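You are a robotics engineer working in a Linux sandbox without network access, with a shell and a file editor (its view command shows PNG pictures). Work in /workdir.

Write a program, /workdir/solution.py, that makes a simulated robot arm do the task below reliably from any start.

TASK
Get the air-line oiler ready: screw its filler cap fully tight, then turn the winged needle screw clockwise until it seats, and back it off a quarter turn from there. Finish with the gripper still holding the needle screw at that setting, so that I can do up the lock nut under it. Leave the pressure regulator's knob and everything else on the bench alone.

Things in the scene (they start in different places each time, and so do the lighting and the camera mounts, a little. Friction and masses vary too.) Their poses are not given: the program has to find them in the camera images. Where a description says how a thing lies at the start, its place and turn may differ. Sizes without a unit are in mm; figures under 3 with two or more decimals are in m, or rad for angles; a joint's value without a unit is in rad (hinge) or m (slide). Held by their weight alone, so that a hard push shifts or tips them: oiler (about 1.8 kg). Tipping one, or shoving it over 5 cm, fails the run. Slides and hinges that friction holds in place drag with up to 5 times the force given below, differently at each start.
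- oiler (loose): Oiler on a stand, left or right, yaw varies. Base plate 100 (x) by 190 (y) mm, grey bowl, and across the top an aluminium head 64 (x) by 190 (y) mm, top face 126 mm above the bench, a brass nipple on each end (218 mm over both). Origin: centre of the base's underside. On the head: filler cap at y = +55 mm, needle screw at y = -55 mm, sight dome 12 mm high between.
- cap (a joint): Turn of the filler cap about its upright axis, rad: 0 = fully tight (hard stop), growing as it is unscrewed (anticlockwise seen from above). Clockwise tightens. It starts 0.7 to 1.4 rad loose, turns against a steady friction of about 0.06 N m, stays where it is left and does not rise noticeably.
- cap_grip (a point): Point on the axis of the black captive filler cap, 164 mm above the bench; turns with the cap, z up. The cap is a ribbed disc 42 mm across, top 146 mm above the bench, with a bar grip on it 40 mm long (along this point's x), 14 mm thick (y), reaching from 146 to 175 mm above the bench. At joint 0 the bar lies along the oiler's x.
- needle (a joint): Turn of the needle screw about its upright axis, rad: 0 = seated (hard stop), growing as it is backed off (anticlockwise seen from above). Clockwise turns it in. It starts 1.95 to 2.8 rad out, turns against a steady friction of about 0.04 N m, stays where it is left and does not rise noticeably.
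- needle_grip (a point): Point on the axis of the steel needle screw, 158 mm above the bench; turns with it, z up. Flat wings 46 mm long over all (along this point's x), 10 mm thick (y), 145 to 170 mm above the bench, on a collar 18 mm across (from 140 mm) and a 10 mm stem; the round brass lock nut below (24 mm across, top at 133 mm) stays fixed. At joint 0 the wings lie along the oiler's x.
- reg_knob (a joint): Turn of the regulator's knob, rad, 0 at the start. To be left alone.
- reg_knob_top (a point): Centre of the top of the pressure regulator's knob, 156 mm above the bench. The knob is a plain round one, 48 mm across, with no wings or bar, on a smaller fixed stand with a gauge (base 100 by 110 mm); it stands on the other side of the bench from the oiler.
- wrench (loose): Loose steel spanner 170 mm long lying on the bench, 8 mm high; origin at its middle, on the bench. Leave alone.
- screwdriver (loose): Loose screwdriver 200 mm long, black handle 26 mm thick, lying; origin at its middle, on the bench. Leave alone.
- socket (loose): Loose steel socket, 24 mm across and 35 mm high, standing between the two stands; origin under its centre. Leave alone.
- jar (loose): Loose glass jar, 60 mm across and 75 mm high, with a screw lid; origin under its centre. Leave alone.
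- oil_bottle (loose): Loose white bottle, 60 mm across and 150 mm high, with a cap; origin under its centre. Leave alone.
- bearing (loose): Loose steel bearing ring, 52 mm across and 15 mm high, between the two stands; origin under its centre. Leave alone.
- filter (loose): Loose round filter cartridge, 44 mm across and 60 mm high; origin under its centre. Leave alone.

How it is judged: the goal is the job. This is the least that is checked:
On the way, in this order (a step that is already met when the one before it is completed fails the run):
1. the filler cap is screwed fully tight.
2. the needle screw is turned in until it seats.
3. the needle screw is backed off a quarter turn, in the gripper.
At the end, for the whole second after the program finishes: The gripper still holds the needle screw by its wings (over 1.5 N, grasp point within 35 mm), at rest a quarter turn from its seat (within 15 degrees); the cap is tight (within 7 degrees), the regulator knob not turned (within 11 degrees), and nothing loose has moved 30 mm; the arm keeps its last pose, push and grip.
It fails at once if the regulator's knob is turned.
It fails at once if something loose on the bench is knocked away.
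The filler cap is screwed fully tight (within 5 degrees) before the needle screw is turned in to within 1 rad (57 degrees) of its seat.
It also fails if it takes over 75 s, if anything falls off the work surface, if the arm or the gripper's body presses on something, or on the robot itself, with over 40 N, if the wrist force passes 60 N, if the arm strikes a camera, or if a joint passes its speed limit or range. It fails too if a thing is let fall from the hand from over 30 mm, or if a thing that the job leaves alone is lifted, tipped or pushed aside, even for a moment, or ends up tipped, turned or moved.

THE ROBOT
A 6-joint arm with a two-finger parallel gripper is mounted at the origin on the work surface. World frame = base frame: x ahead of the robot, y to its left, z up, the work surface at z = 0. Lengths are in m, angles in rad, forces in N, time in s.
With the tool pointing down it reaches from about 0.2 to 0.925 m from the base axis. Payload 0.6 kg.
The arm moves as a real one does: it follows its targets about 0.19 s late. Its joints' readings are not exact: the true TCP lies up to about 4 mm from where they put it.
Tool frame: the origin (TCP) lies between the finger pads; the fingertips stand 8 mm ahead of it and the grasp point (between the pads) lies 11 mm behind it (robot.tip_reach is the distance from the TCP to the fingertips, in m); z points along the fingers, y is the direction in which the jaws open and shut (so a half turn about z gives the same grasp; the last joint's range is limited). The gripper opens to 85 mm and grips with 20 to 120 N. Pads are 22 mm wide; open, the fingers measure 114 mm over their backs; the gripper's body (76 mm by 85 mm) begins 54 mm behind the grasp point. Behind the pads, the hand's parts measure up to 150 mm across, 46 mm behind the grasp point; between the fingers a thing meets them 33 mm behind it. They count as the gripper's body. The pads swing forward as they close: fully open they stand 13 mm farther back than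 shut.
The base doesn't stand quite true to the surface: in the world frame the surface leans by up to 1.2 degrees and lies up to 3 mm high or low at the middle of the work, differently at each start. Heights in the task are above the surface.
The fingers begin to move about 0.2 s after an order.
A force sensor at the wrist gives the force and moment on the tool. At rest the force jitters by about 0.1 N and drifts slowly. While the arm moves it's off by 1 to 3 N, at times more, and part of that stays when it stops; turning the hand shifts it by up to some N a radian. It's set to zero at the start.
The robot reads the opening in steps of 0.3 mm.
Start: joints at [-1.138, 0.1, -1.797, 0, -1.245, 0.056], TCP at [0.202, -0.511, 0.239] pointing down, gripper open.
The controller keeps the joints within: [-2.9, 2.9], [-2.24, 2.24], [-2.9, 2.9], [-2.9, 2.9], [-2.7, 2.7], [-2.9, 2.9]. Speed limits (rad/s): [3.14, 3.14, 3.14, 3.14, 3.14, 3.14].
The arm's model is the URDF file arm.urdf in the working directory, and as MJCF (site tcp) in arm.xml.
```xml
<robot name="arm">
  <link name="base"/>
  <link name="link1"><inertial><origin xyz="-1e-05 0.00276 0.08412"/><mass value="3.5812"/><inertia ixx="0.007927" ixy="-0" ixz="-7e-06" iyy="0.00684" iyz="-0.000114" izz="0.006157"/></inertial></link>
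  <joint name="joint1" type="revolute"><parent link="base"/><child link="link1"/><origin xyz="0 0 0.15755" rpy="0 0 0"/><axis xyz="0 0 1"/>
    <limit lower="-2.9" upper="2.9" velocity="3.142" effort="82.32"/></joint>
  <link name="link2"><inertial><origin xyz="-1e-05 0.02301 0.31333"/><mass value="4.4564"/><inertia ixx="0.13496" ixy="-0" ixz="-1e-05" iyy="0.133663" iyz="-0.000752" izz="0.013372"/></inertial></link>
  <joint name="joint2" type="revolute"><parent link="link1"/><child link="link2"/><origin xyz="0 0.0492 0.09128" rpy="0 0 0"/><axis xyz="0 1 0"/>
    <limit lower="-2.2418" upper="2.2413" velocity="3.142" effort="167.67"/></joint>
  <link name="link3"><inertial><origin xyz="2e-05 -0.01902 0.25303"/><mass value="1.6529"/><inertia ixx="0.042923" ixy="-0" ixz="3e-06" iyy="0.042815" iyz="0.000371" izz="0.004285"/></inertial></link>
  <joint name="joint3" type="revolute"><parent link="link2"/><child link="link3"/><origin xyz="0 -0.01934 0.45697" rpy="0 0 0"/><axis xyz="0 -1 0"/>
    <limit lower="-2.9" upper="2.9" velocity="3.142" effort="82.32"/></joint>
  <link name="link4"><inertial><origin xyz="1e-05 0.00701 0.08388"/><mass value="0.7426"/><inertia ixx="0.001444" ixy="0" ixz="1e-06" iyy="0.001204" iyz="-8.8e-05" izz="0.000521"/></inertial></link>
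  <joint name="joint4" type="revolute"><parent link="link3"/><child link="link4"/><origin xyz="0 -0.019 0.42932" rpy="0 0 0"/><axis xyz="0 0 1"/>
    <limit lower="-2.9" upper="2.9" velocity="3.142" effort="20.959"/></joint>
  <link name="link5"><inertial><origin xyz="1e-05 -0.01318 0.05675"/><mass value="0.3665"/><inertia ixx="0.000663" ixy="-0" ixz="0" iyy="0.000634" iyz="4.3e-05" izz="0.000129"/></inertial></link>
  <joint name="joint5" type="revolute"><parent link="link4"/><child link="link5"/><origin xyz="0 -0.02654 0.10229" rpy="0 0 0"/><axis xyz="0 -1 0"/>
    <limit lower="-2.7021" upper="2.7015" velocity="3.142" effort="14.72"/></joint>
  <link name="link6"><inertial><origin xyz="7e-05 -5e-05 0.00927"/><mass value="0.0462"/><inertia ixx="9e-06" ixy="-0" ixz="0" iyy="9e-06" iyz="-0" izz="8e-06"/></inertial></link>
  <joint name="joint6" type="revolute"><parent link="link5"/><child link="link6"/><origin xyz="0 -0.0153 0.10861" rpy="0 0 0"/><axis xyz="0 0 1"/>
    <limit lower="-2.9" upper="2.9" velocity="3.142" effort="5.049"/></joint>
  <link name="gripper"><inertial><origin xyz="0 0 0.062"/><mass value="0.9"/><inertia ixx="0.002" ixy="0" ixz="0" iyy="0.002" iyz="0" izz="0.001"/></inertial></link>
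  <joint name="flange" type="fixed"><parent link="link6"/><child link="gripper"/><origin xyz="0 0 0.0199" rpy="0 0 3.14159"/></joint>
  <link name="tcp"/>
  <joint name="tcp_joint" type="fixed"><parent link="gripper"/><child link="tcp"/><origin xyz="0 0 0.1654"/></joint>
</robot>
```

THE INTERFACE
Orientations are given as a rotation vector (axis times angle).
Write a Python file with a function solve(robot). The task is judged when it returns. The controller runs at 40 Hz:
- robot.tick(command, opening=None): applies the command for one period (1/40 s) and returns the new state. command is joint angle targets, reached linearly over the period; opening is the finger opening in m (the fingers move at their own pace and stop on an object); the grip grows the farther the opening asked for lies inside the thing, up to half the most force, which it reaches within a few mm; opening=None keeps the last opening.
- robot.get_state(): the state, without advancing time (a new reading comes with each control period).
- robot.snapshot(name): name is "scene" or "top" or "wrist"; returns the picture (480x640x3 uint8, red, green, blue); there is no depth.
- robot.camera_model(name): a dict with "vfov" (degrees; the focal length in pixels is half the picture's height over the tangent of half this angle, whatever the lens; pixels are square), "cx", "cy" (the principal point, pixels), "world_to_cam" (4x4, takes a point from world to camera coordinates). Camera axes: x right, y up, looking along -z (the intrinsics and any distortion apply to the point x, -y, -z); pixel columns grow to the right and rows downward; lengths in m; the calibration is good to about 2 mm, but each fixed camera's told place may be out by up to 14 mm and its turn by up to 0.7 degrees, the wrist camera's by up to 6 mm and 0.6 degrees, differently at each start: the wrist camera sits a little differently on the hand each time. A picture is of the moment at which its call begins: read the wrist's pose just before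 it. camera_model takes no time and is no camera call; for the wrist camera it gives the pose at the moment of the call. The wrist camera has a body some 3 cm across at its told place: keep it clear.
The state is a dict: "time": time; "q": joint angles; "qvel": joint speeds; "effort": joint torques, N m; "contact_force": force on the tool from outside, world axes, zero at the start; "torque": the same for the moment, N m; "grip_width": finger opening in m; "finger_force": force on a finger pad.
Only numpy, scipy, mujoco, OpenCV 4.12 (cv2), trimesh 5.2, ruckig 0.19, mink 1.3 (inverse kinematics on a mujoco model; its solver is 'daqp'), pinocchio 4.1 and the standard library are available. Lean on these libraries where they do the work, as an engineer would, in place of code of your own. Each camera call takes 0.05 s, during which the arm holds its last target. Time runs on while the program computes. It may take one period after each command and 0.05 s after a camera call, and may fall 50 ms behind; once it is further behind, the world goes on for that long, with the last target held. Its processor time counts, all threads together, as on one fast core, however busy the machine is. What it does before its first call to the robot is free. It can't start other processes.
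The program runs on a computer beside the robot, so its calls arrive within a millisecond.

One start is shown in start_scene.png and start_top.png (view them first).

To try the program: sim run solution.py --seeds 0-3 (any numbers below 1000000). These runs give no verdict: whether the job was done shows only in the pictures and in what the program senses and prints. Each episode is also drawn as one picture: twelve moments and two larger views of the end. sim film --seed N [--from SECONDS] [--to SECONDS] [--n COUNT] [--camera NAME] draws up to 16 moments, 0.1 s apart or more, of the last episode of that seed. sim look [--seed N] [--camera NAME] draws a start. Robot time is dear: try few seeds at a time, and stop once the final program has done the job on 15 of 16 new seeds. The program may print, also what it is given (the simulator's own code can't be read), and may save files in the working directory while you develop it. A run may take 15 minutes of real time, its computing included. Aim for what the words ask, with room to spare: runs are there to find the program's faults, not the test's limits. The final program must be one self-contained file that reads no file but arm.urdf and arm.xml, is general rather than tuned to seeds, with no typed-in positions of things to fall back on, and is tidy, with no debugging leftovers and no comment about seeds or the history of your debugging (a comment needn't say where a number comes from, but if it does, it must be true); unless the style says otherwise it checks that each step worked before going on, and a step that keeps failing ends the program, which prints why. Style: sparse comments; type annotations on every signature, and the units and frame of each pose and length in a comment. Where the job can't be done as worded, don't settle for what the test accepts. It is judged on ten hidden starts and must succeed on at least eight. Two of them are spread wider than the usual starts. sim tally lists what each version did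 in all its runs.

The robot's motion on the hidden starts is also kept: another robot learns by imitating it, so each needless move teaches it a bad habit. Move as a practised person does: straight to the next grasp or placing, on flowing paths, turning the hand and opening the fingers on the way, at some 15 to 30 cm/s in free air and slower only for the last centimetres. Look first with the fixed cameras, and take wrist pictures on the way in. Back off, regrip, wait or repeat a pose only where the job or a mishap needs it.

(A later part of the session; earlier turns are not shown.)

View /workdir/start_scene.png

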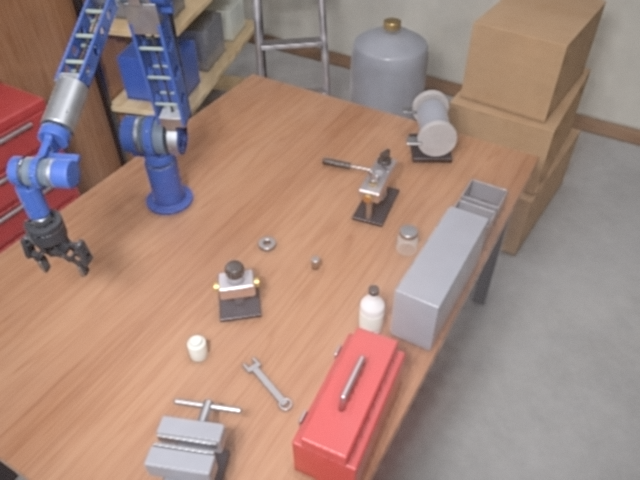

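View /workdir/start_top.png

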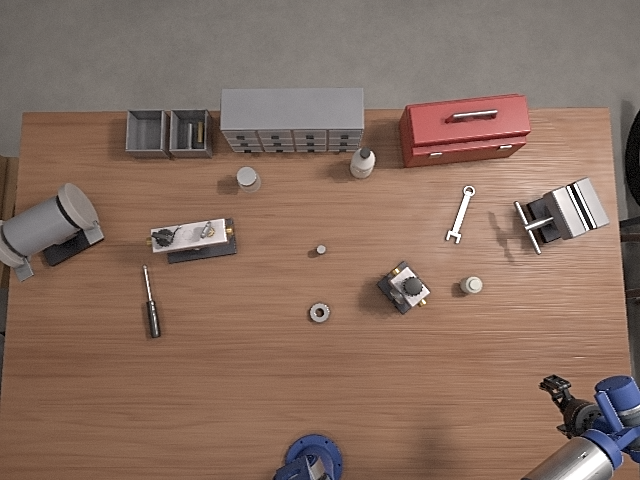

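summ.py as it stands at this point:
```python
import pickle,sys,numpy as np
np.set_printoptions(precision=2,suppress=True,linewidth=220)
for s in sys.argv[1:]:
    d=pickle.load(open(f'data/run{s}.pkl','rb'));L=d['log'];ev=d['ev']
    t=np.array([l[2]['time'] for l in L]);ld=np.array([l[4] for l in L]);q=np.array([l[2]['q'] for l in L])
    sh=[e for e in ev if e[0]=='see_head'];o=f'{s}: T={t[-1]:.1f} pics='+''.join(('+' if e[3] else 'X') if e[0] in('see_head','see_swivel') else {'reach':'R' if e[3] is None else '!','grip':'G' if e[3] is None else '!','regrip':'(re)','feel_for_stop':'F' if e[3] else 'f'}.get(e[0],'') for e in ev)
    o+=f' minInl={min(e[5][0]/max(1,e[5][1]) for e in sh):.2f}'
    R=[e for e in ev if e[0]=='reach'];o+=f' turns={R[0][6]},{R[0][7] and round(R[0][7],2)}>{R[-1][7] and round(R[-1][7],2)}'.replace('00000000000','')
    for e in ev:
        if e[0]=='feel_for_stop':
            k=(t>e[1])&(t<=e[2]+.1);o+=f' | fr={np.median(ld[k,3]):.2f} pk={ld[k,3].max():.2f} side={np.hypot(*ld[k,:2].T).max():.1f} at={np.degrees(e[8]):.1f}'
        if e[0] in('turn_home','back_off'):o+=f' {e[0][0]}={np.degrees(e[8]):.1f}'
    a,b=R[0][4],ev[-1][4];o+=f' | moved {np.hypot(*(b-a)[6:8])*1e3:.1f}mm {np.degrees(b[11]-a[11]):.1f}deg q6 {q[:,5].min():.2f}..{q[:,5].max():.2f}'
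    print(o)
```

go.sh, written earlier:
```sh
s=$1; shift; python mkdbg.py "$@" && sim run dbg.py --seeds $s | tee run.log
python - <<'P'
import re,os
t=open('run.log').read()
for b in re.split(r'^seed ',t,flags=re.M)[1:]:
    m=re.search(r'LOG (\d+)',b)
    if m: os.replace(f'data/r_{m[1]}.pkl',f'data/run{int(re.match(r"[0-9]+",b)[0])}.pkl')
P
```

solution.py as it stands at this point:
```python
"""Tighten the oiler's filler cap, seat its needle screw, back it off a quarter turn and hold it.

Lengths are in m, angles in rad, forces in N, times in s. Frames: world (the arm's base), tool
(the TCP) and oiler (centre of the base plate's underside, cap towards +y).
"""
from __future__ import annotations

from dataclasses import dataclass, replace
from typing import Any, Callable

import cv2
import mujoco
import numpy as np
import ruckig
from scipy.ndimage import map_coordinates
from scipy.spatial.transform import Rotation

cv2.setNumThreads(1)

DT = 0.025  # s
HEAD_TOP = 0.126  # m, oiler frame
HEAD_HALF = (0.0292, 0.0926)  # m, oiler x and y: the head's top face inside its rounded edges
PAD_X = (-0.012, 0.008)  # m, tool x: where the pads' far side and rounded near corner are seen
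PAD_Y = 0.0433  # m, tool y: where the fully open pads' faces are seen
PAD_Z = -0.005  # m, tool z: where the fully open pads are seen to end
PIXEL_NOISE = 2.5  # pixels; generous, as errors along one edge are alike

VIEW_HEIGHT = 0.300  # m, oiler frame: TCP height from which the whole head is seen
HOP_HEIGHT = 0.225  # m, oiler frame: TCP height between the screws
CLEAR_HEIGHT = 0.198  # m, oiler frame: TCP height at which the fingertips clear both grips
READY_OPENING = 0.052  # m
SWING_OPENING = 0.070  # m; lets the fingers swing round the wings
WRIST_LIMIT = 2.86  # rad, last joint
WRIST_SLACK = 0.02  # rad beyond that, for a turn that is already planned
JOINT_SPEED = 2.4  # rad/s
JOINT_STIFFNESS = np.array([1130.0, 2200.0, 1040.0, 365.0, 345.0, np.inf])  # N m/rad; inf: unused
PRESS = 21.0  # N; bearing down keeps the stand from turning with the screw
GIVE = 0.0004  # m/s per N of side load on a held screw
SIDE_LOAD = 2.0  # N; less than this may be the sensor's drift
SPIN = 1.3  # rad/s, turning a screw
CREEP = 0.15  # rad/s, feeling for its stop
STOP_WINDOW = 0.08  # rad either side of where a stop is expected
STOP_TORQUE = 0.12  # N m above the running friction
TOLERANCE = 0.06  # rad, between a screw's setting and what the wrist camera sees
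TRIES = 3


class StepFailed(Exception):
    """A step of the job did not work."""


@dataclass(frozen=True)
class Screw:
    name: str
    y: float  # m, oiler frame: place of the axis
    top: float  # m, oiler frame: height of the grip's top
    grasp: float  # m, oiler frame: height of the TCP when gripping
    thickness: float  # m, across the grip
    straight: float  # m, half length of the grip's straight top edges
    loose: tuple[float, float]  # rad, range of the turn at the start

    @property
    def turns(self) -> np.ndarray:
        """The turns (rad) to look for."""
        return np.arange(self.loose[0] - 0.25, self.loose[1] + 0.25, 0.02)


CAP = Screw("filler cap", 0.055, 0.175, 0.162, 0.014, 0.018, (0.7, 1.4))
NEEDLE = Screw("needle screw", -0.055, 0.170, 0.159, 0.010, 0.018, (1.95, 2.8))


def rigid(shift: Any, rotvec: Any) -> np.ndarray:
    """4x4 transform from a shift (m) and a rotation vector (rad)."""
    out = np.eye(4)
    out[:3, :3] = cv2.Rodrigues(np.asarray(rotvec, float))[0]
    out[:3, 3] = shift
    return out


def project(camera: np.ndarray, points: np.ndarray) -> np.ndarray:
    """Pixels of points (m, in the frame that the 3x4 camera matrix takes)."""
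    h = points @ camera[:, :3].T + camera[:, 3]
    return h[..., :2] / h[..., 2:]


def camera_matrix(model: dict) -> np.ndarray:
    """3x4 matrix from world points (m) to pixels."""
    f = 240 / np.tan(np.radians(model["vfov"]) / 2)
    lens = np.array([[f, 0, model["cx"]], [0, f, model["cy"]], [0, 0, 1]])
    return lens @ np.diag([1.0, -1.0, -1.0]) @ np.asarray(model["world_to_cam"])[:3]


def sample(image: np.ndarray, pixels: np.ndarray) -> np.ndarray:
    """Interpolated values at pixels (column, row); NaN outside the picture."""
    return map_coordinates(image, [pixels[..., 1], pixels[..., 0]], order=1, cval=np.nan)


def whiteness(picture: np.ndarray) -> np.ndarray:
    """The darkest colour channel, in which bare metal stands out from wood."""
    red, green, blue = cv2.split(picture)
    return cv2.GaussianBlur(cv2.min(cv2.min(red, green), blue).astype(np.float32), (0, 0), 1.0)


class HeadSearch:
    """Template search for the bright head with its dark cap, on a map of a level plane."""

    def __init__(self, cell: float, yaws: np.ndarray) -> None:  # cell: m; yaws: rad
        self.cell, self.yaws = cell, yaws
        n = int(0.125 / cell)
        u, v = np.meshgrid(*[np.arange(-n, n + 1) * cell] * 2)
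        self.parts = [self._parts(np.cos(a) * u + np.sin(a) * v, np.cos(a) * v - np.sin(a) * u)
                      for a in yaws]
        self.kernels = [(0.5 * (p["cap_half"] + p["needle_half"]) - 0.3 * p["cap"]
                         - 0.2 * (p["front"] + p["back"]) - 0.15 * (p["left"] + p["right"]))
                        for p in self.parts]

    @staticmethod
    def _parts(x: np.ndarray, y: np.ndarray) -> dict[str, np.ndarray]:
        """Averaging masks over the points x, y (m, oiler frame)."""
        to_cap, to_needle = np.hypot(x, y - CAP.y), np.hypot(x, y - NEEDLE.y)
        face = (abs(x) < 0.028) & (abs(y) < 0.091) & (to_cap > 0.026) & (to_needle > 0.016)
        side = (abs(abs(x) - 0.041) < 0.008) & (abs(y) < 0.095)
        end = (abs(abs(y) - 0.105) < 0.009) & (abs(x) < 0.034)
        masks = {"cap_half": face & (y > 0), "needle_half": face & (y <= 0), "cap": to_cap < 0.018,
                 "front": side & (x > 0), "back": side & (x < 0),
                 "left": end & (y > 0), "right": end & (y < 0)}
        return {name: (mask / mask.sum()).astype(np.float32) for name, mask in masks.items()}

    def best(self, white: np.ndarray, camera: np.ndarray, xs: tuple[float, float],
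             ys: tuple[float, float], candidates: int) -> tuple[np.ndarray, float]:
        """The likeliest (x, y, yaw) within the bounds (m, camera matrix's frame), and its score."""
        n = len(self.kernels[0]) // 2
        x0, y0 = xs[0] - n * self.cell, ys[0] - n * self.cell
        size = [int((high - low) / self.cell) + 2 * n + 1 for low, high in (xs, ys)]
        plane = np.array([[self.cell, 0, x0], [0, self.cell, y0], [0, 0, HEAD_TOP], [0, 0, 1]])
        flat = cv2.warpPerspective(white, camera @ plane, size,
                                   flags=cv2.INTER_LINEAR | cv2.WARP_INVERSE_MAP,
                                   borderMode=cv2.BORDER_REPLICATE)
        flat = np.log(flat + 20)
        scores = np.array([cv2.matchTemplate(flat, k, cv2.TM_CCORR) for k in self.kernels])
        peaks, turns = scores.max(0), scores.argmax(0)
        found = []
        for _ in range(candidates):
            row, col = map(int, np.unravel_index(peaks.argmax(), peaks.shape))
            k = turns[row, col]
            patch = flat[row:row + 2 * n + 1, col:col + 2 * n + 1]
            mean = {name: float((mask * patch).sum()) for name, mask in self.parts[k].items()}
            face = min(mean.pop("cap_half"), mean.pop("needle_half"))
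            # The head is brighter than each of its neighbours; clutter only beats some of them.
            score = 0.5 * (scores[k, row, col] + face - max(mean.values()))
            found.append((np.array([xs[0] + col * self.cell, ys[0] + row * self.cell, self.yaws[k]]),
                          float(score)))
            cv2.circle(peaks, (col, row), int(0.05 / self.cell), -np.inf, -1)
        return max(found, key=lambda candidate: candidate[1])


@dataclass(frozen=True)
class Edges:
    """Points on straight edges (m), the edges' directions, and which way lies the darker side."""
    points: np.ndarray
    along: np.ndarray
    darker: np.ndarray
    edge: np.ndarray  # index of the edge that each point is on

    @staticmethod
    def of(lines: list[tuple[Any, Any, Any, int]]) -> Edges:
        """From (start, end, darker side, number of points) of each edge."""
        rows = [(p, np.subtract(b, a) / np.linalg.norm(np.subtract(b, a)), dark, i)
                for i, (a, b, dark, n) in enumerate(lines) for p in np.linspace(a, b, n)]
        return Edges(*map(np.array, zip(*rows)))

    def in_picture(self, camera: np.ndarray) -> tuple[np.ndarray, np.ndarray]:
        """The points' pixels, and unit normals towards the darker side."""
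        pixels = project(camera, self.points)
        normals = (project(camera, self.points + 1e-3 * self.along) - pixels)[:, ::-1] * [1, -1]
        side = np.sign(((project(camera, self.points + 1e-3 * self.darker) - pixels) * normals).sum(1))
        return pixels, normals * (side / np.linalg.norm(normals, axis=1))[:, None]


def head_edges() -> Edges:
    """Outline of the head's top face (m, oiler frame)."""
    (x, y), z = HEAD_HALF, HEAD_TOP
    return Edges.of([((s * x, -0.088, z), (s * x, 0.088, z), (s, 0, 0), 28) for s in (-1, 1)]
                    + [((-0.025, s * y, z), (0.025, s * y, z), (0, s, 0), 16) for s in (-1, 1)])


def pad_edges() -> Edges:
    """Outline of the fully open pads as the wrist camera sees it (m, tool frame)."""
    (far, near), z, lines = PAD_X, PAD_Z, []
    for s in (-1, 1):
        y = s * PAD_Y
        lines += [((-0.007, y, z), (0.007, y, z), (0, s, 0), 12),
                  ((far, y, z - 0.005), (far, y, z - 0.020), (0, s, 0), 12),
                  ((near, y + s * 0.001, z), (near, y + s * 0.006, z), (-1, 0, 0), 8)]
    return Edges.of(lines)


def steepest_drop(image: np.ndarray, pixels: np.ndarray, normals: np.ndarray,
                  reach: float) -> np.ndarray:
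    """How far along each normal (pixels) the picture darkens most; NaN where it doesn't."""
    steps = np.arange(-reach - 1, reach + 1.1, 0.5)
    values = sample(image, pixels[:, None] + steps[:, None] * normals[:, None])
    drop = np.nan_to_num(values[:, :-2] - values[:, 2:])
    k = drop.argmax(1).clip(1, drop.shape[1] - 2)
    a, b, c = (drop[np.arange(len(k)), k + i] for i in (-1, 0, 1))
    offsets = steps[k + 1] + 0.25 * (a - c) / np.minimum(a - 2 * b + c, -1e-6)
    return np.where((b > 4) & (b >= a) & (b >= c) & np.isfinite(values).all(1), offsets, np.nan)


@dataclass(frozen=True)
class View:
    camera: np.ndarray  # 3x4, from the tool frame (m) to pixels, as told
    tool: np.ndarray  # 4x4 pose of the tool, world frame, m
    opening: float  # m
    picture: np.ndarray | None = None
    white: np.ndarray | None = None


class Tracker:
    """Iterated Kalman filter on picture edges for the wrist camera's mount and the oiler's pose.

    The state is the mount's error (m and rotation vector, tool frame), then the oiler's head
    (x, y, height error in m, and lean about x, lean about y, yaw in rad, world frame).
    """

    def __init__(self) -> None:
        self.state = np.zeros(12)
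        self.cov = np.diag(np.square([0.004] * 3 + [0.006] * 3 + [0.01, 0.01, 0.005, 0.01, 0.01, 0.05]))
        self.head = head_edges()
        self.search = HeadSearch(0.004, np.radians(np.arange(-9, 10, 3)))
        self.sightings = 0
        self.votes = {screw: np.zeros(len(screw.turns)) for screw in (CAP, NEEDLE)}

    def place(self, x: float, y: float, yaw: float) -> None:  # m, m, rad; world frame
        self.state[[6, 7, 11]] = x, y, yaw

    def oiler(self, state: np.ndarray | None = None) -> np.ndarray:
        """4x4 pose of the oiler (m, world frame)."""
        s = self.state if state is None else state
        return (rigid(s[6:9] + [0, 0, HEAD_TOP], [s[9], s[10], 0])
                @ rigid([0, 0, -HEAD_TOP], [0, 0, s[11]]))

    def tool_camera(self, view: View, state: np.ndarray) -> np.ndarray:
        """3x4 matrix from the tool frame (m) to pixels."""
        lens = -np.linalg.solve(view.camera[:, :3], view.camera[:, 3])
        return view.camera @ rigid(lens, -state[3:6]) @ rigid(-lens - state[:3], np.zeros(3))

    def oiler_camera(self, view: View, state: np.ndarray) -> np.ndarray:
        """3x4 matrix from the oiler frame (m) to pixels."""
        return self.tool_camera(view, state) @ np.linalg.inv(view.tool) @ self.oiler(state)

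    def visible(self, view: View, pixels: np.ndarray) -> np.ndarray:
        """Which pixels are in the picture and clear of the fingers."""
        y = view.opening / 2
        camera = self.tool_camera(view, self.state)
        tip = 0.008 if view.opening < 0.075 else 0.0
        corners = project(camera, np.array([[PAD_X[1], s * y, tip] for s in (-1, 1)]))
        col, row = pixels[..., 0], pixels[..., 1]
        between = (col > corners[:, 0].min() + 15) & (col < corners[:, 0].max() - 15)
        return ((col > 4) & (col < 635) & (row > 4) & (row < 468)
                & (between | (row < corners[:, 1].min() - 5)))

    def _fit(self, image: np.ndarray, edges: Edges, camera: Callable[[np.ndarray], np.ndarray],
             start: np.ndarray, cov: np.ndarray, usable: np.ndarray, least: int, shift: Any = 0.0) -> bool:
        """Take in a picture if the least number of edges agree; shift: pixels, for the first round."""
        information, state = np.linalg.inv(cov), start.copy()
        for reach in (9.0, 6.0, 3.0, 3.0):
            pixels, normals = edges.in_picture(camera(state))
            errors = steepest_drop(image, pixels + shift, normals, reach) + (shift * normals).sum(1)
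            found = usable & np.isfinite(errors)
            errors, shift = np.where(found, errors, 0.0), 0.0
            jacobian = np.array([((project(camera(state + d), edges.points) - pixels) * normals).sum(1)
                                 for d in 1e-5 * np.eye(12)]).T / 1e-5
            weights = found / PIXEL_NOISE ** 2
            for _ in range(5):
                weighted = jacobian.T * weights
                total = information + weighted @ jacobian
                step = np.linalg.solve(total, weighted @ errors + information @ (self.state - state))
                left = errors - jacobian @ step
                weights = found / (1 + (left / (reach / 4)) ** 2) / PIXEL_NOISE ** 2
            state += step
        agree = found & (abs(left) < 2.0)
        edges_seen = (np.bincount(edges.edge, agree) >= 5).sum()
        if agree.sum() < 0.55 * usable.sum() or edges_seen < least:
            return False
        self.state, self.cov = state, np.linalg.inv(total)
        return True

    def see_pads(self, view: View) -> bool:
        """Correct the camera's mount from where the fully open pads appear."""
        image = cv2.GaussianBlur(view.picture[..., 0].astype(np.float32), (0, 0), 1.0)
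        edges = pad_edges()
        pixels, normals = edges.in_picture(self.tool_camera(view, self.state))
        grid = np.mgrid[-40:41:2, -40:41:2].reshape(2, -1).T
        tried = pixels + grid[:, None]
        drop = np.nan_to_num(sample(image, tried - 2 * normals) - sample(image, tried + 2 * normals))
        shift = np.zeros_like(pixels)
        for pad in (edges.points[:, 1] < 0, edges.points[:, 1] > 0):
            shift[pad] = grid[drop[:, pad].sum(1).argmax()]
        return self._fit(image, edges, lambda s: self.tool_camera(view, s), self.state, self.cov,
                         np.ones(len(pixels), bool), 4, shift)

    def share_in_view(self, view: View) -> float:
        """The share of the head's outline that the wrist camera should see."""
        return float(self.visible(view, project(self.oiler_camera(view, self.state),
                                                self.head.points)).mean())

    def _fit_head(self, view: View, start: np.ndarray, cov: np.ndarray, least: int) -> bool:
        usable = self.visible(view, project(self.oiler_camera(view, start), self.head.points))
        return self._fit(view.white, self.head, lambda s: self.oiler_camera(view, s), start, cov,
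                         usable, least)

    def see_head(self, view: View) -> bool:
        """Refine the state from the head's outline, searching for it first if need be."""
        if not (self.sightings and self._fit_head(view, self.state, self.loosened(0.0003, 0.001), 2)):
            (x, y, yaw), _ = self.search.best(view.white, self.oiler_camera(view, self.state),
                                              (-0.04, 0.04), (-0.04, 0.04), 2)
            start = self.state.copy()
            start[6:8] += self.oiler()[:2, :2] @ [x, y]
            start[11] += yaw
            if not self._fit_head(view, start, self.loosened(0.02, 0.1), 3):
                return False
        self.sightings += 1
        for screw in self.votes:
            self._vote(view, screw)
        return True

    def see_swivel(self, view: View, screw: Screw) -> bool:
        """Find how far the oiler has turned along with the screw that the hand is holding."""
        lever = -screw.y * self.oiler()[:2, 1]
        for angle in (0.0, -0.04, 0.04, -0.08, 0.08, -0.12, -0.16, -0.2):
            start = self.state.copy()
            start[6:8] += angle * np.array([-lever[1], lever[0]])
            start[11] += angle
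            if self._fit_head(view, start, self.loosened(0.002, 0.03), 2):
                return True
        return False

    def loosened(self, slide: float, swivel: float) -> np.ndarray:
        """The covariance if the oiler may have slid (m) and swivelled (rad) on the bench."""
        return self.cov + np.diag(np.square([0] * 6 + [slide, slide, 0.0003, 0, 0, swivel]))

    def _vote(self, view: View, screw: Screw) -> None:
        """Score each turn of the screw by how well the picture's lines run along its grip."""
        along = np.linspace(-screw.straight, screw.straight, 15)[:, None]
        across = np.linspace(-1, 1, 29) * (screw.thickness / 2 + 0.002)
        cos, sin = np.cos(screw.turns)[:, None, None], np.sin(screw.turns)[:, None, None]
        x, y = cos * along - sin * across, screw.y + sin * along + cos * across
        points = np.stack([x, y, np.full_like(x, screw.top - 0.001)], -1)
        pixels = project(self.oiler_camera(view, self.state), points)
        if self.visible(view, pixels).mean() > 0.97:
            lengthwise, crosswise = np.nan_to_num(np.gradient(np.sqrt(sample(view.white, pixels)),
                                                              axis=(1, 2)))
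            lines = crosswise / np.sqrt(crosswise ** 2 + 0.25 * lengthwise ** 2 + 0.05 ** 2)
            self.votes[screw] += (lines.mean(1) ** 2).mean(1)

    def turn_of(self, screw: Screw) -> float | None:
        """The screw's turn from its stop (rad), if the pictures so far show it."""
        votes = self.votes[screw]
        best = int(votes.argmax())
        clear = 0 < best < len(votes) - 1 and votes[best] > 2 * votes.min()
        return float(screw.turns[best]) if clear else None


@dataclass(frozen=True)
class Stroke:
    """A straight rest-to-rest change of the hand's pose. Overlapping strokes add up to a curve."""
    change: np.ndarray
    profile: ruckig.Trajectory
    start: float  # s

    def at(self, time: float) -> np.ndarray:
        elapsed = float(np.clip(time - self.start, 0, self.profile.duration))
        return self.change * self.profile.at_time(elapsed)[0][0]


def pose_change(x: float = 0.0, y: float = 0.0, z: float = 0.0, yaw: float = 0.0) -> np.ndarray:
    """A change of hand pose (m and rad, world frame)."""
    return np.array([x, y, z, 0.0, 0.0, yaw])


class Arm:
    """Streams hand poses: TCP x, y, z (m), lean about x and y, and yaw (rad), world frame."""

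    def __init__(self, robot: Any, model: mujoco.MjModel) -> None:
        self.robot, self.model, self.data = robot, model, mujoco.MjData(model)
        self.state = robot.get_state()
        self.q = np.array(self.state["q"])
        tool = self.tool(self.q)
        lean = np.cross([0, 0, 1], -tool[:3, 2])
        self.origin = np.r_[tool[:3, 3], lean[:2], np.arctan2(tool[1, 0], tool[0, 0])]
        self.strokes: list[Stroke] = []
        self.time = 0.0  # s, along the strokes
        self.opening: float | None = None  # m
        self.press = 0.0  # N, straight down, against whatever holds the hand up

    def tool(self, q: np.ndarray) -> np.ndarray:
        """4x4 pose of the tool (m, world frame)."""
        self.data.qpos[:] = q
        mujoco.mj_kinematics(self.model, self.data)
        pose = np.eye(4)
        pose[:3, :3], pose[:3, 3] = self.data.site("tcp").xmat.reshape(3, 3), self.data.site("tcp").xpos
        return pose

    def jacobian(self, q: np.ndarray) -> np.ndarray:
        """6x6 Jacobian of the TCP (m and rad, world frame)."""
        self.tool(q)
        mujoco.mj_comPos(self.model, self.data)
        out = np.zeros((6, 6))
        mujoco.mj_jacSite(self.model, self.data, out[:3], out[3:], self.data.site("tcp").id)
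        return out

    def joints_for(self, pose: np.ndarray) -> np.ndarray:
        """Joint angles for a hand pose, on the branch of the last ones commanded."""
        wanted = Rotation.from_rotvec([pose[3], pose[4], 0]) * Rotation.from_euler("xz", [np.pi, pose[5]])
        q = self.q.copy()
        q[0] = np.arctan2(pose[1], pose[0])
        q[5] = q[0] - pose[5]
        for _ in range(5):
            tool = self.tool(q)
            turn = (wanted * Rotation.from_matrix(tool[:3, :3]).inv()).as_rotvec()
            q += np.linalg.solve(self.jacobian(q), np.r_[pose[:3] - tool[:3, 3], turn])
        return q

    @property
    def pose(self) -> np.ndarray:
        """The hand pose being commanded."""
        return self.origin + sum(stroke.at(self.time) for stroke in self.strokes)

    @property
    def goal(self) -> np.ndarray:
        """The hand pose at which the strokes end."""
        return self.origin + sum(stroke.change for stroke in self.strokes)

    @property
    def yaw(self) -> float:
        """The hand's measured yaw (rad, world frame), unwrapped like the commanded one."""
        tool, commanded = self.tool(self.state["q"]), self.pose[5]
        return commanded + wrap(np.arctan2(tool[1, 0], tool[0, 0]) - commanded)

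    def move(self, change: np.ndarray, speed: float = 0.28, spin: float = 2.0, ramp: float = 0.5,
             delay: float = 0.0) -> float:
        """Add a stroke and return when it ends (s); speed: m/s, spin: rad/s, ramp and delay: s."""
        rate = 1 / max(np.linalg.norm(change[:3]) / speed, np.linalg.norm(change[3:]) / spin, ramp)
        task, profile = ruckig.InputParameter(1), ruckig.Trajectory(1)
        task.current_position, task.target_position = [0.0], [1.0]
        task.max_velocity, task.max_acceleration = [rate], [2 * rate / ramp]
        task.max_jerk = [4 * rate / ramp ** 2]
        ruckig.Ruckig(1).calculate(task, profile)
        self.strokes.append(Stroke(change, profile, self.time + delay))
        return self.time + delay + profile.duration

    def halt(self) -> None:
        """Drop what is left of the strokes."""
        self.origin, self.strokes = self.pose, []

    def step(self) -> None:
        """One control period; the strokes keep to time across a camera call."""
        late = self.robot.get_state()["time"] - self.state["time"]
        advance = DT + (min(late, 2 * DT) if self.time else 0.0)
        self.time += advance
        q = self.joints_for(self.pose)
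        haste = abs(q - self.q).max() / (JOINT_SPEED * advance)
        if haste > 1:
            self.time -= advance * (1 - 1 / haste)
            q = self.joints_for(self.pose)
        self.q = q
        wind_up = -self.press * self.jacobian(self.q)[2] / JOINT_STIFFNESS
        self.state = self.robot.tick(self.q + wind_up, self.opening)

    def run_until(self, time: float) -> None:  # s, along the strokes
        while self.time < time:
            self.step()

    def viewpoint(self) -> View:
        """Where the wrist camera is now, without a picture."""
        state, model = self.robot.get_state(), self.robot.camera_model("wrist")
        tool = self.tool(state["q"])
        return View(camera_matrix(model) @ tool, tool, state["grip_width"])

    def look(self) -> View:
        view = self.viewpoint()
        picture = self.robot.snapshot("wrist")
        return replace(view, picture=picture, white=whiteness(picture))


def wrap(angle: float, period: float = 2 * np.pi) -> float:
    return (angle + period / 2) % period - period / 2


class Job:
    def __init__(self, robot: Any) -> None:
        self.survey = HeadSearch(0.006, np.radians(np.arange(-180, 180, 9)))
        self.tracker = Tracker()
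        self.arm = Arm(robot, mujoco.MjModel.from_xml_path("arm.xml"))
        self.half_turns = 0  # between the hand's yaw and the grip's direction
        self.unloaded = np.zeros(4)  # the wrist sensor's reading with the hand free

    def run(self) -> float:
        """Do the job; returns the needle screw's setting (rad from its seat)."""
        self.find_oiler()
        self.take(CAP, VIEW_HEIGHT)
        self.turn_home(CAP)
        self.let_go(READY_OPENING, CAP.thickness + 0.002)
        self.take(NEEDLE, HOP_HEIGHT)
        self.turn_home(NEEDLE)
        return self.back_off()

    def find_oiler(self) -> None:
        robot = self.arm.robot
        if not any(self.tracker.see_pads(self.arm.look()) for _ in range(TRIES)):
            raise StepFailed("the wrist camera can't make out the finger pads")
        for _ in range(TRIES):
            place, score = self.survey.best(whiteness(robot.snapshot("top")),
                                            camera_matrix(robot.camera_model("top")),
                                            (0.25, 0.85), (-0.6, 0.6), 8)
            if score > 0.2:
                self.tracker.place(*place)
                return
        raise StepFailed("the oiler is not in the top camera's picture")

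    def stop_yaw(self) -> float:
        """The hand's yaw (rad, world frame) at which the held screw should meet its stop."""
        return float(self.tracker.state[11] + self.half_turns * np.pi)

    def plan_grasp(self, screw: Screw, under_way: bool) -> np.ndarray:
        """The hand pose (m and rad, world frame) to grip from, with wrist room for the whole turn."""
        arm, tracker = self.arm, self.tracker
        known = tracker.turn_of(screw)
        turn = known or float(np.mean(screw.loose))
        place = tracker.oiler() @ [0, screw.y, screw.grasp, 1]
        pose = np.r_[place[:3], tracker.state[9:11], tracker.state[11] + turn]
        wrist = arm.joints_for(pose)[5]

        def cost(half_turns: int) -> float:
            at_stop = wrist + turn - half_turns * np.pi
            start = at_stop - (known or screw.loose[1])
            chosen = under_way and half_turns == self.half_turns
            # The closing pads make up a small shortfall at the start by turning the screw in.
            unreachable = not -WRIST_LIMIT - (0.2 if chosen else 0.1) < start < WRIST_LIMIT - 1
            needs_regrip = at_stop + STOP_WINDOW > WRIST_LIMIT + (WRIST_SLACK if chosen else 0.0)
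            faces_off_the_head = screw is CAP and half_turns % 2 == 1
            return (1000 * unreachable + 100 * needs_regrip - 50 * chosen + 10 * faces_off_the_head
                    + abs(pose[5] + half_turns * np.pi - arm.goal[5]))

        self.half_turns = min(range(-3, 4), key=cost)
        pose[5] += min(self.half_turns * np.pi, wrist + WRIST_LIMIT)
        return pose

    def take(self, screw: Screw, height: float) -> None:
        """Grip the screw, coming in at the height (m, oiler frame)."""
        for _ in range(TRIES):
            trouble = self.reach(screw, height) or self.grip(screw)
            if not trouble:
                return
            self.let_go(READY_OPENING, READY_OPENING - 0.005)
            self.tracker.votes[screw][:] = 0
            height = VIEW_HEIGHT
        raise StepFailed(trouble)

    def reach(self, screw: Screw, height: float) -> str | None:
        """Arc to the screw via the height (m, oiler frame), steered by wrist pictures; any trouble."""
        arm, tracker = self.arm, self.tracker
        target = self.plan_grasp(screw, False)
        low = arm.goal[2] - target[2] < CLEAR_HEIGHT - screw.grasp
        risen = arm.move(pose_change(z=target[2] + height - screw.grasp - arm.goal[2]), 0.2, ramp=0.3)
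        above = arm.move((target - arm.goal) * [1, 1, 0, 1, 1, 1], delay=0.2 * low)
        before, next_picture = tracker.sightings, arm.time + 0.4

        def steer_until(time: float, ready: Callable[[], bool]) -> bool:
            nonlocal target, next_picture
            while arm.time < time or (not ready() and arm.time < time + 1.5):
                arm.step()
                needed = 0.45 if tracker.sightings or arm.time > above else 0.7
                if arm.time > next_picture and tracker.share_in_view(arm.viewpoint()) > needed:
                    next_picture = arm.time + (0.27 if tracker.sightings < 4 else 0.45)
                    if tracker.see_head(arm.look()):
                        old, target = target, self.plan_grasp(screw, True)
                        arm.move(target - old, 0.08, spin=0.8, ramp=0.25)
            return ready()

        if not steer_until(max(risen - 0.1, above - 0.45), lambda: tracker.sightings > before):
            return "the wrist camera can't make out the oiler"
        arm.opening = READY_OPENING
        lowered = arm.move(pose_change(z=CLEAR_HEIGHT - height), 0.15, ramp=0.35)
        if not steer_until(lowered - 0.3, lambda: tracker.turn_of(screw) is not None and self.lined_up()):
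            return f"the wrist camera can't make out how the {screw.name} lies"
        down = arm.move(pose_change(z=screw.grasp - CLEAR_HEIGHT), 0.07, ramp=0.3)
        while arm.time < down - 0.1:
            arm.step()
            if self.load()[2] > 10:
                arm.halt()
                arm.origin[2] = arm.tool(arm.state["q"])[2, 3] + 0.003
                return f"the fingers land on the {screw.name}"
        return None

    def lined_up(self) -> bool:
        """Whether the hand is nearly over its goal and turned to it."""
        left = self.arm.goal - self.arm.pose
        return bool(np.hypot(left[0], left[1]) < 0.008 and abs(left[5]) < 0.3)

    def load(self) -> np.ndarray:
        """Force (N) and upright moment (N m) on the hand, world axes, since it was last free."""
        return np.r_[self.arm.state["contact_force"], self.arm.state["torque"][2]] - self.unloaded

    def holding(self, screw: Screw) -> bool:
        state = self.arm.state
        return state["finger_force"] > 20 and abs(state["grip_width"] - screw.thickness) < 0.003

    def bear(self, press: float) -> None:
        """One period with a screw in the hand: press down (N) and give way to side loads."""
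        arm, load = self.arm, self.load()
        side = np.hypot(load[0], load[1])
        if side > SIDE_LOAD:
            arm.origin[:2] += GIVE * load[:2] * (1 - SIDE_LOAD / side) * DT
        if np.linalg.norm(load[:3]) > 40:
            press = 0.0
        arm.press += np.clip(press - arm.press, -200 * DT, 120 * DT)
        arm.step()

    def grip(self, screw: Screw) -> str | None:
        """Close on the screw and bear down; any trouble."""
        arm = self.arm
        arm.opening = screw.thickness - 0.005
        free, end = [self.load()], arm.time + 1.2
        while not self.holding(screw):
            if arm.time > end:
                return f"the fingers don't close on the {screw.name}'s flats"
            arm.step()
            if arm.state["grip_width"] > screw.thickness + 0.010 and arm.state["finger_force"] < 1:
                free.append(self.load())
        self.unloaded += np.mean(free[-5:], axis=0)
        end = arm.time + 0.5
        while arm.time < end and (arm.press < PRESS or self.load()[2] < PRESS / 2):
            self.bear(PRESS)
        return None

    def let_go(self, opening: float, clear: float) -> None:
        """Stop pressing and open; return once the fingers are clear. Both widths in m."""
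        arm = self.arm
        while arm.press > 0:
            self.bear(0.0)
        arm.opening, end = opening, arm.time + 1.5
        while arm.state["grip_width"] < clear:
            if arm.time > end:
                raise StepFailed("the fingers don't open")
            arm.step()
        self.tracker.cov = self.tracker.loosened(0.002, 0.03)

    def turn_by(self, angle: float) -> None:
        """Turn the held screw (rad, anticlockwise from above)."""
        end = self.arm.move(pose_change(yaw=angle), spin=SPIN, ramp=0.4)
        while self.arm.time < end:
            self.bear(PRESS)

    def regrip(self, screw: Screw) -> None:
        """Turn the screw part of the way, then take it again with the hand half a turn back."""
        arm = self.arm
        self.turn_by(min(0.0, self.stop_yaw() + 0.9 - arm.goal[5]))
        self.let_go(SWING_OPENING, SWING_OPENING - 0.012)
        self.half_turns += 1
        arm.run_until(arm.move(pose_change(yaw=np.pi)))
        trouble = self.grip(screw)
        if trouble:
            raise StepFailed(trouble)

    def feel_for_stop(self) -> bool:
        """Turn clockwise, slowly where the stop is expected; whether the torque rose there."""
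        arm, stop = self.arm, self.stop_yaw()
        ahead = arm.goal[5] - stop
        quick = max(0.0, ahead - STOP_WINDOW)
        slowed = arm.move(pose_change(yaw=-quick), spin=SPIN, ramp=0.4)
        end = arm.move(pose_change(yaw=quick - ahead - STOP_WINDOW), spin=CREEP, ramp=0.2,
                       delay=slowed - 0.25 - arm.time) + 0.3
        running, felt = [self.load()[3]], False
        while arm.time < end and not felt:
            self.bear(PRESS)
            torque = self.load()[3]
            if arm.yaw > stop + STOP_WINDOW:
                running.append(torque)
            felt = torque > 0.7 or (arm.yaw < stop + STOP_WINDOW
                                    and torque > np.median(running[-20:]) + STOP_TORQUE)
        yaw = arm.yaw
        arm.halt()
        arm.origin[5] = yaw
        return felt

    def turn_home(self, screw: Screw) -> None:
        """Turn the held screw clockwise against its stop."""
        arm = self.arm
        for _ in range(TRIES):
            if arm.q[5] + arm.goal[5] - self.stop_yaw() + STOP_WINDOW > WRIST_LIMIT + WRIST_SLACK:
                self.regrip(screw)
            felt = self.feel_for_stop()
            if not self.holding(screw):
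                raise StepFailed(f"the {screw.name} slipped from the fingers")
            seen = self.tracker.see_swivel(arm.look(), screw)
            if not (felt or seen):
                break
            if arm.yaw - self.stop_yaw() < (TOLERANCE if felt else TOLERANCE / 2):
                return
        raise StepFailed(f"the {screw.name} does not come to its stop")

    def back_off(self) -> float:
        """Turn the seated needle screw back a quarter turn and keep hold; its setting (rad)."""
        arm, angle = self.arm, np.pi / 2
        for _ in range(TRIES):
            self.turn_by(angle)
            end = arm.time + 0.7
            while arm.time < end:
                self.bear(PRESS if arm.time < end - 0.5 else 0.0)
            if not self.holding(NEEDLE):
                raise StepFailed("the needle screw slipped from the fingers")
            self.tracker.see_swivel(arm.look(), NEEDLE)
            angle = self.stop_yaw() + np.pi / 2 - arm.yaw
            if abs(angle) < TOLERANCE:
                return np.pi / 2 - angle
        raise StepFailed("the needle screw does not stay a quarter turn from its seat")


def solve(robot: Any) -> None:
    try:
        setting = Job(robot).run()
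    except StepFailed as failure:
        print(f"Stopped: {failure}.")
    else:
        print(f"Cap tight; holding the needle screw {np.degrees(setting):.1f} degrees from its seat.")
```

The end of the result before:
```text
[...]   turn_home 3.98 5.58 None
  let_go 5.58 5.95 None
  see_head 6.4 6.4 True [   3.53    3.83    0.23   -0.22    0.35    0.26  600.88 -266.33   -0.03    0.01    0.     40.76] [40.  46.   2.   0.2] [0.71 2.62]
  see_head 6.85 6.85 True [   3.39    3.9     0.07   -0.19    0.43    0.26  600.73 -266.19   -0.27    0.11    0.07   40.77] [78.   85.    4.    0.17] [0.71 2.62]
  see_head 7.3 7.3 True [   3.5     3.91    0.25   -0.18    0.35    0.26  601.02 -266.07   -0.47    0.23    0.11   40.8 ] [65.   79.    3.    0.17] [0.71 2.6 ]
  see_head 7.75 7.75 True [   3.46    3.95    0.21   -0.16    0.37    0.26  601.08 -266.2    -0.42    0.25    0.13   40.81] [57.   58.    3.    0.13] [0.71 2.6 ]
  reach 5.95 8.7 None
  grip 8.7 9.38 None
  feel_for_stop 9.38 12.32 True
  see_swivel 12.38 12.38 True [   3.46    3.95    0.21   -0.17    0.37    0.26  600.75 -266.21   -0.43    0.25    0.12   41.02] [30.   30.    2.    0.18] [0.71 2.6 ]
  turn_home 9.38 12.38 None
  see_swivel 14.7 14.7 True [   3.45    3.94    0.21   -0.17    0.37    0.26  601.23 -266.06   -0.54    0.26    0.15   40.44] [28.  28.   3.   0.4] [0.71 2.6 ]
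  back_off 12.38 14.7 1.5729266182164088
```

```bash
cd /workdir; python - <<'E'
a=open('solution.py').read()
a=a.replace('''def wrap(angle: float, period: float = 2 * np.pi) -> float:
    return (angle + period / 2) % period - period / 2


''','')
a=a.replace('''        return commanded + wrap(np.arctan2(tool[1, 0], tool[0, 0]) - commanded)''','''        return float(np.unwrap([commanded, np.arctan2(tool[1, 0], tool[0, 0])])[1])''')
a=a.replace('''        low = arm.goal[2] - target[2] < CLEAR_HEIGHT - screw.grasp
''','''        must_lift_first = arm.goal[2] - target[2] < CLEAR_HEIGHT - screw.grasp
''').replace('delay=0.2 * low)','delay=0.2 if must_lift_first else 0.0)')
a=a.replace('''        risen = arm.move(pose_change(z=target[2] + height - screw.grasp - arm.goal[2]), 0.2, ramp=0.3)''','''        rise = target[2] + height - screw.grasp - arm.goal[2]  # m
        risen = arm.move(pose_change(z=rise), speed=0.2, ramp=0.3)''').replace('target - old, 0.08,','target - old, speed=0.08,').replace('height), 0.15,','height), speed=0.15,').replace('CLEAR_HEIGHT), 0.07,','CLEAR_HEIGHT), speed=0.07,')
a=a.replace('''"""Arc to the screw via the height (m, oiler frame), steered by wrist pictures; any trouble."""''','''"""Arc to the screw via the height (m, oiler frame), steered by wrist pictures.

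        Returns what went wrong, if anything.
        """''').replace('bear down; any trouble.','bear down. Returns what went wrong, if anything.')
a=a.replace("# the wrist sensor's reading with the hand free","# N and N m: the wrist sensor's reading with the hand free")
a=a.replace("    change: np.ndarray\n    profile","    change: np.ndarray  # m and rad, world frame\n    profile")
a=a.replace("self.origin = np.r_[tool[:3, 3], lean[:2], np.arctan2(tool[1, 0], tool[0, 0])]","self.origin = np.r_[tool[:3, 3], lean[:2], np.arctan2(tool[1, 0], tool[0, 0])]")
a=a.replace('"""The hand pose being commanded."""','"""The hand pose being commanded (m and rad, world frame)."""').replace('"""The hand pose at which the strokes end."""','"""The hand pose at which the strokes end (m and rad, world frame)."""').replace('"""Joint angles for a hand pose, on the branch of the last ones commanded."""','"""Joint angles (rad) for a hand pose (m and rad, world frame), keeping the arm\'s posture."""')
open('solution.py','w').write(a)
E
sed -n 300,470p solution.py; bash go.sh 11,125,153,156 | grep -v -e drawn -e LOG -e printed; python summ.py 11 125 153 156
```

```text
        return self._fit(image, edges, lambda s: self.tool_camera(view, s), self.state, self.cov,
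                         np.ones(len(pixels), bool), 4, shift)

    def share_in_view(self, view: View) -> float:
        """The share of the head's outline that the wrist camera should see."""
        return float(self.visible(view, project(self.oiler_camera(view, self.state),
                                                self.head.points)).mean())

    def _fit_head(self, view: View, start: np.ndarray, cov: np.ndarray, least: int) -> bool:
        usable = self.visible(view, project(self.oiler_camera(view, start), self.head.points))
        return self._fit(view.white, self.head, lambda s: self.oiler_camera(view, s), start, cov,
                         usable, least)

    def see_head(self, view: View) -> bool:
        """Refine the state from the head's outline, searching for it first if need be."""
        if not (self.sightings and self._fit_head(view, self.state, self.loosened(0.0003, 0.001), 2)):
            (x, y, yaw), _ = self.search.best(view.white, self.oiler_camera(view, self.state),
                                              (-0.04, 0.04), (-0.04, 0.04), 2)
            start = self.state.copy()
            start[6:8] += self.oiler()[:2, :2] @ [x, y]
            start[11] += yaw
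            if not self._fit_head(view, start, self.loosened(0.02, 0.1), 3):
                return False
        self.sightings += 1
        for screw in self.votes:
            self._vote(view, screw)
        return True

    def see_swivel(self, view: View, screw: Screw) -> bool:
        """Find how far the oiler has turned along with the screw that the hand is holding."""
        lever = -screw.y * self.oiler()[:2, 1]
        for angle in (0.0, -0.04, 0.04, -0.08, 0.08, -0.12, -0.16, -0.2):
            start = self.state.copy()
            start[6:8] += angle * np.array([-lever[1], lever[0]])
            start[11] += angle
            if self._fit_head(view, start, self.loosened(0.002, 0.03), 2):
                return True
        return False

    def loosened(self, slide: float, swivel: float) -> np.ndarray:
        """The covariance if the oiler may have slid (m) and swivelled (rad) on the bench."""
        return self.cov + np.diag(np.square([0] * 6 + [slide, slide, 0.0003, 0, 0, swivel]))

    def _vote(self, view: View, screw: Screw) -> None:
        """Score each turn of the screw by how well the picture's lines run along its grip."""
        along = np.linspace(-screw.straight, screw.straight, 15)[:, None]
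        across = np.linspace(-1, 1, 29) * (screw.thickness / 2 + 0.002)
        cos, sin = np.cos(screw.turns)[:, None, None], np.sin(screw.turns)[:, None, None]
        x, y = cos * along - sin * across, screw.y + sin * along + cos * across
        points = np.stack([x, y, np.full_like(x, screw.top - 0.001)], -1)
        pixels = project(self.oiler_camera(view, self.state), points)
        if self.visible(view, pixels).mean() > 0.97:
            lengthwise, crosswise = np.nan_to_num(np.gradient(np.sqrt(sample(view.white, pixels)),
                                                              axis=(1, 2)))
            lines = crosswise / np.sqrt(crosswise ** 2 + 0.25 * lengthwise ** 2 + 0.05 ** 2)
            self.votes[screw] += (lines.mean(1) ** 2).mean(1)

    def turn_of(self, screw: Screw) -> float | None:
        """The screw's turn from its stop (rad), if the pictures so far show it."""
        votes = self.votes[screw]
        best = int(votes.argmax())
        clear = 0 < best < len(votes) - 1 and votes[best] > 2 * votes.min()
        return float(screw.turns[best]) if clear else None


@dataclass(frozen=True)
class Stroke:
    """A straight rest-to-rest change of the hand's pose. Overlapping strokes add up to a curve."""
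    change: np.ndarray  # m and rad, world frame
    profile: ruckig.Trajectory
    start: float  # s

    def at(self, time: float) -> np.ndarray:
        elapsed = float(np.clip(time - self.start, 0, self.profile.duration))
        return self.change * self.profile.at_time(elapsed)[0][0]


def pose_change(x: float = 0.0, y: float = 0.0, z: float = 0.0, yaw: float = 0.0) -> np.ndarray:
    """A change of hand pose (m and rad, world frame)."""
    return np.array([x, y, z, 0.0, 0.0, yaw])


class Arm:
    """Streams hand poses: TCP x, y, z (m), lean about x and y, and yaw (rad), world frame."""

    def __init__(self, robot: Any, model: mujoco.MjModel) -> None:
        self.robot, self.model, self.data = robot, model, mujoco.MjData(model)
        self.state = robot.get_state()
        self.q = np.array(self.state["q"])
        tool = self.tool(self.q)
        lean = np.cross([0, 0, 1], -tool[:3, 2])
        self.origin = np.r_[tool[:3, 3], lean[:2], np.arctan2(tool[1, 0], tool[0, 0])]
        self.strokes: list[Stroke] = []
        self.time = 0.0  # s, along the strokes
        self.opening: float | None = None  # m
        self.press = 0.0  # N, straight down, against whatever holds the hand up

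    def tool(self, q: np.ndarray) -> np.ndarray:
        """4x4 pose of the tool (m, world frame)."""
        self.data.qpos[:] = q
        mujoco.mj_kinematics(self.model, self.data)
        pose = np.eye(4)
        pose[:3, :3], pose[:3, 3] = self.data.site("tcp").xmat.reshape(3, 3), self.data.site("tcp").xpos
        return pose

    def jacobian(self, q: np.ndarray) -> np.ndarray:
        """6x6 Jacobian of the TCP (m and rad, world frame)."""
        self.tool(q)
        mujoco.mj_comPos(self.model, self.data)
        out = np.zeros((6, 6))
        mujoco.mj_jacSite(self.model, self.data, out[:3], out[3:], self.data.site("tcp").id)
        return out

    def joints_for(self, pose: np.ndarray) -> np.ndarray:
        """Joint angles (rad) for a hand pose (m and rad, world frame), keeping the arm's posture."""
        wanted = Rotation.from_rotvec([pose[3], pose[4], 0]) * Rotation.from_euler("xz", [np.pi, pose[5]])
        q = self.q.copy()
        q[0] = np.arctan2(pose[1], pose[0])
        q[5] = q[0] - pose[5]
        for _ in range(5):
            tool = self.tool(q)
            turn = (wanted * Rotation.from_matrix(tool[:3, :3]).inv()).as_rotvec()
            q += np.linalg.solve(self.jacobian(q), np.r_[pose[:3] - tool[:3, 3], turn])
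        return q

    @property
    def pose(self) -> np.ndarray:
        """The hand pose being commanded (m and rad, world frame)."""
        return self.origin + sum(stroke.at(self.time) for stroke in self.strokes)

    @property
    def goal(self) -> np.ndarray:
        """The hand pose at which the strokes end (m and rad, world frame)."""
        return self.origin + sum(stroke.change for stroke in self.strokes)

    @property
    def yaw(self) -> float:
        """The hand's measured yaw (rad, world frame), unwrapped like the commanded one."""
        tool, commanded = self.tool(self.state["q"]), self.pose[5]
        return float(np.unwrap([commanded, np.arctan2(tool[1, 0], tool[0, 0])])[1])

    def move(self, change: np.ndarray, speed: float = 0.28, spin: float = 2.0, ramp: float = 0.5,
             delay: float = 0.0) -> float:
        """Add a stroke and return when it ends (s); speed: m/s, spin: rad/s, ramp and delay: s."""
        rate = 1 / max(np.linalg.norm(change[:3]) / speed, np.linalg.norm(change[3:]) / spin, ramp)
        task, profile = ruckig.InputParameter(1), ruckig.Trajectory(1)
        task.current_position, task.target_position = [0.0], [1.0]
        task.max_velocity, task.max_acceleration = [rate], [2 * rate / ramp]
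        task.max_jerk = [4 * rate / ramp ** 2]
        ruckig.Ruckig(1).calculate(task, profile)
        self.strokes.append(Stroke(change, profile, self.time + delay))
        return self.time + delay + profile.duration

    def halt(self) -> None:
        """Drop what is left of the strokes."""
        self.origin, self.strokes = self.pose, []

    def step(self) -> None:
        """One control period; the strokes keep to time across a camera call."""
        late = self.robot.get_state()["time"] - self.state["time"]
        advance = DT + (min(late, 2 * DT) if self.time else 0.0)
        self.time += advance
        q = self.joints_for(self.pose)
        haste = abs(q - self.q).max() / (JOINT_SPEED * advance)
        if haste > 1:
            self.time -= advance * (1 - 1 / haste)
            q = self.joints_for(self.pose)
        self.q = q
        wind_up = -self.press * self.jacobian(self.q)[2] / JOINT_STIFFNESS
        self.state = self.robot.tick(self.q + wind_up, self.opening)

seed 11: ran (17.39 s, 0.17 s of it while the program computed)
  peaks (forces smoothed over 0.04 s; joint_speed as a share of its limit): {'wrist_N': 28.92, 'joint_speed': 0.63}
    Cap tight; holding the needle screw 89.6 degrees from its seat.
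seed 125: ran (17.52 s, 0.12 s of it while the program computed)
  peaks (forces smoothed over 0.04 s; joint_speed as a share of its limit): {'wrist_N': 27.82, 'joint_speed': 0.67}
    Cap tight; holding the needle screw 90.0 degrees from its seat.
seed 153: ran (17.97 s, 0.29 s of it while the program computed)
  peaks (forces smoothed over 0.04 s; joint_speed as a share of its limit): {'wrist_N': 27.8, 'joint_speed': 0.66}
    Cap tight; holding the needle screw 89.9 degrees from its seat.
seed 156: ran (16.78 s, 0.33 s of it while the program computed)
  peaks (forces smoothed over 0.04 s; joint_speed as a share of its limit): {'wrist_N': 30.88, 'joint_speed': 0.66}
    Cap tight; holding the needle screw 89.8 degrees from its seat.
4 run
11: T=16.0 pics=+++++RGF+++++RGF++ minInl=0.56 turns=1.13006,2.26>2.26 | fr=0.24 pk=0.41 side=3.6 at=-1.3 t=-0.7 | fr=0.14 pk=0.26 side=6.9 at=-0.8 t=-0.4 b=89.6 | moved 1.5mm -1.7deg q6 -0.93..1.39
125: T=16.1 pics=++++RGF+++++RGF++ minInl=0.86 turns=0.77002,2.46>2.48 | fr=0.09 pk=0.25 side=3.2 at=-0.4 t=-1.0 | fr=0.18 pk=0.54 side=4.4 at=-0.2 t=-0.6 b=90.0 | moved 0.3mm -0.3deg q6 -2.19..0.49
153: T=16.6 pics=++++RGF+++++RGF++ minInl=0.79 turns=0.69002,2.8>2.8 | fr=0.21 pk=0.37 side=3.5 at=-0.9 t=-1.4 | fr=0.17 pk=0.56 side=4.7 at=-0.5 t=-0.6 b=89.9 | moved 1.0mm -0.9deg q6 -2.86..0.10
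156: T=15.4 pics=+++++RGF+++++RGF++ minInl=0.69 turns=0.73002,2.76>2.76 | fr=0.10 pk=0.26 side=4.6 at=-1.1 t=-1.4 | fr=0.15 pk=0.46 side=9.0 at=-0.9 t=-0.7 b=89.8 | moved 1.9mm -0.9deg q6 -2.29..0.65
```

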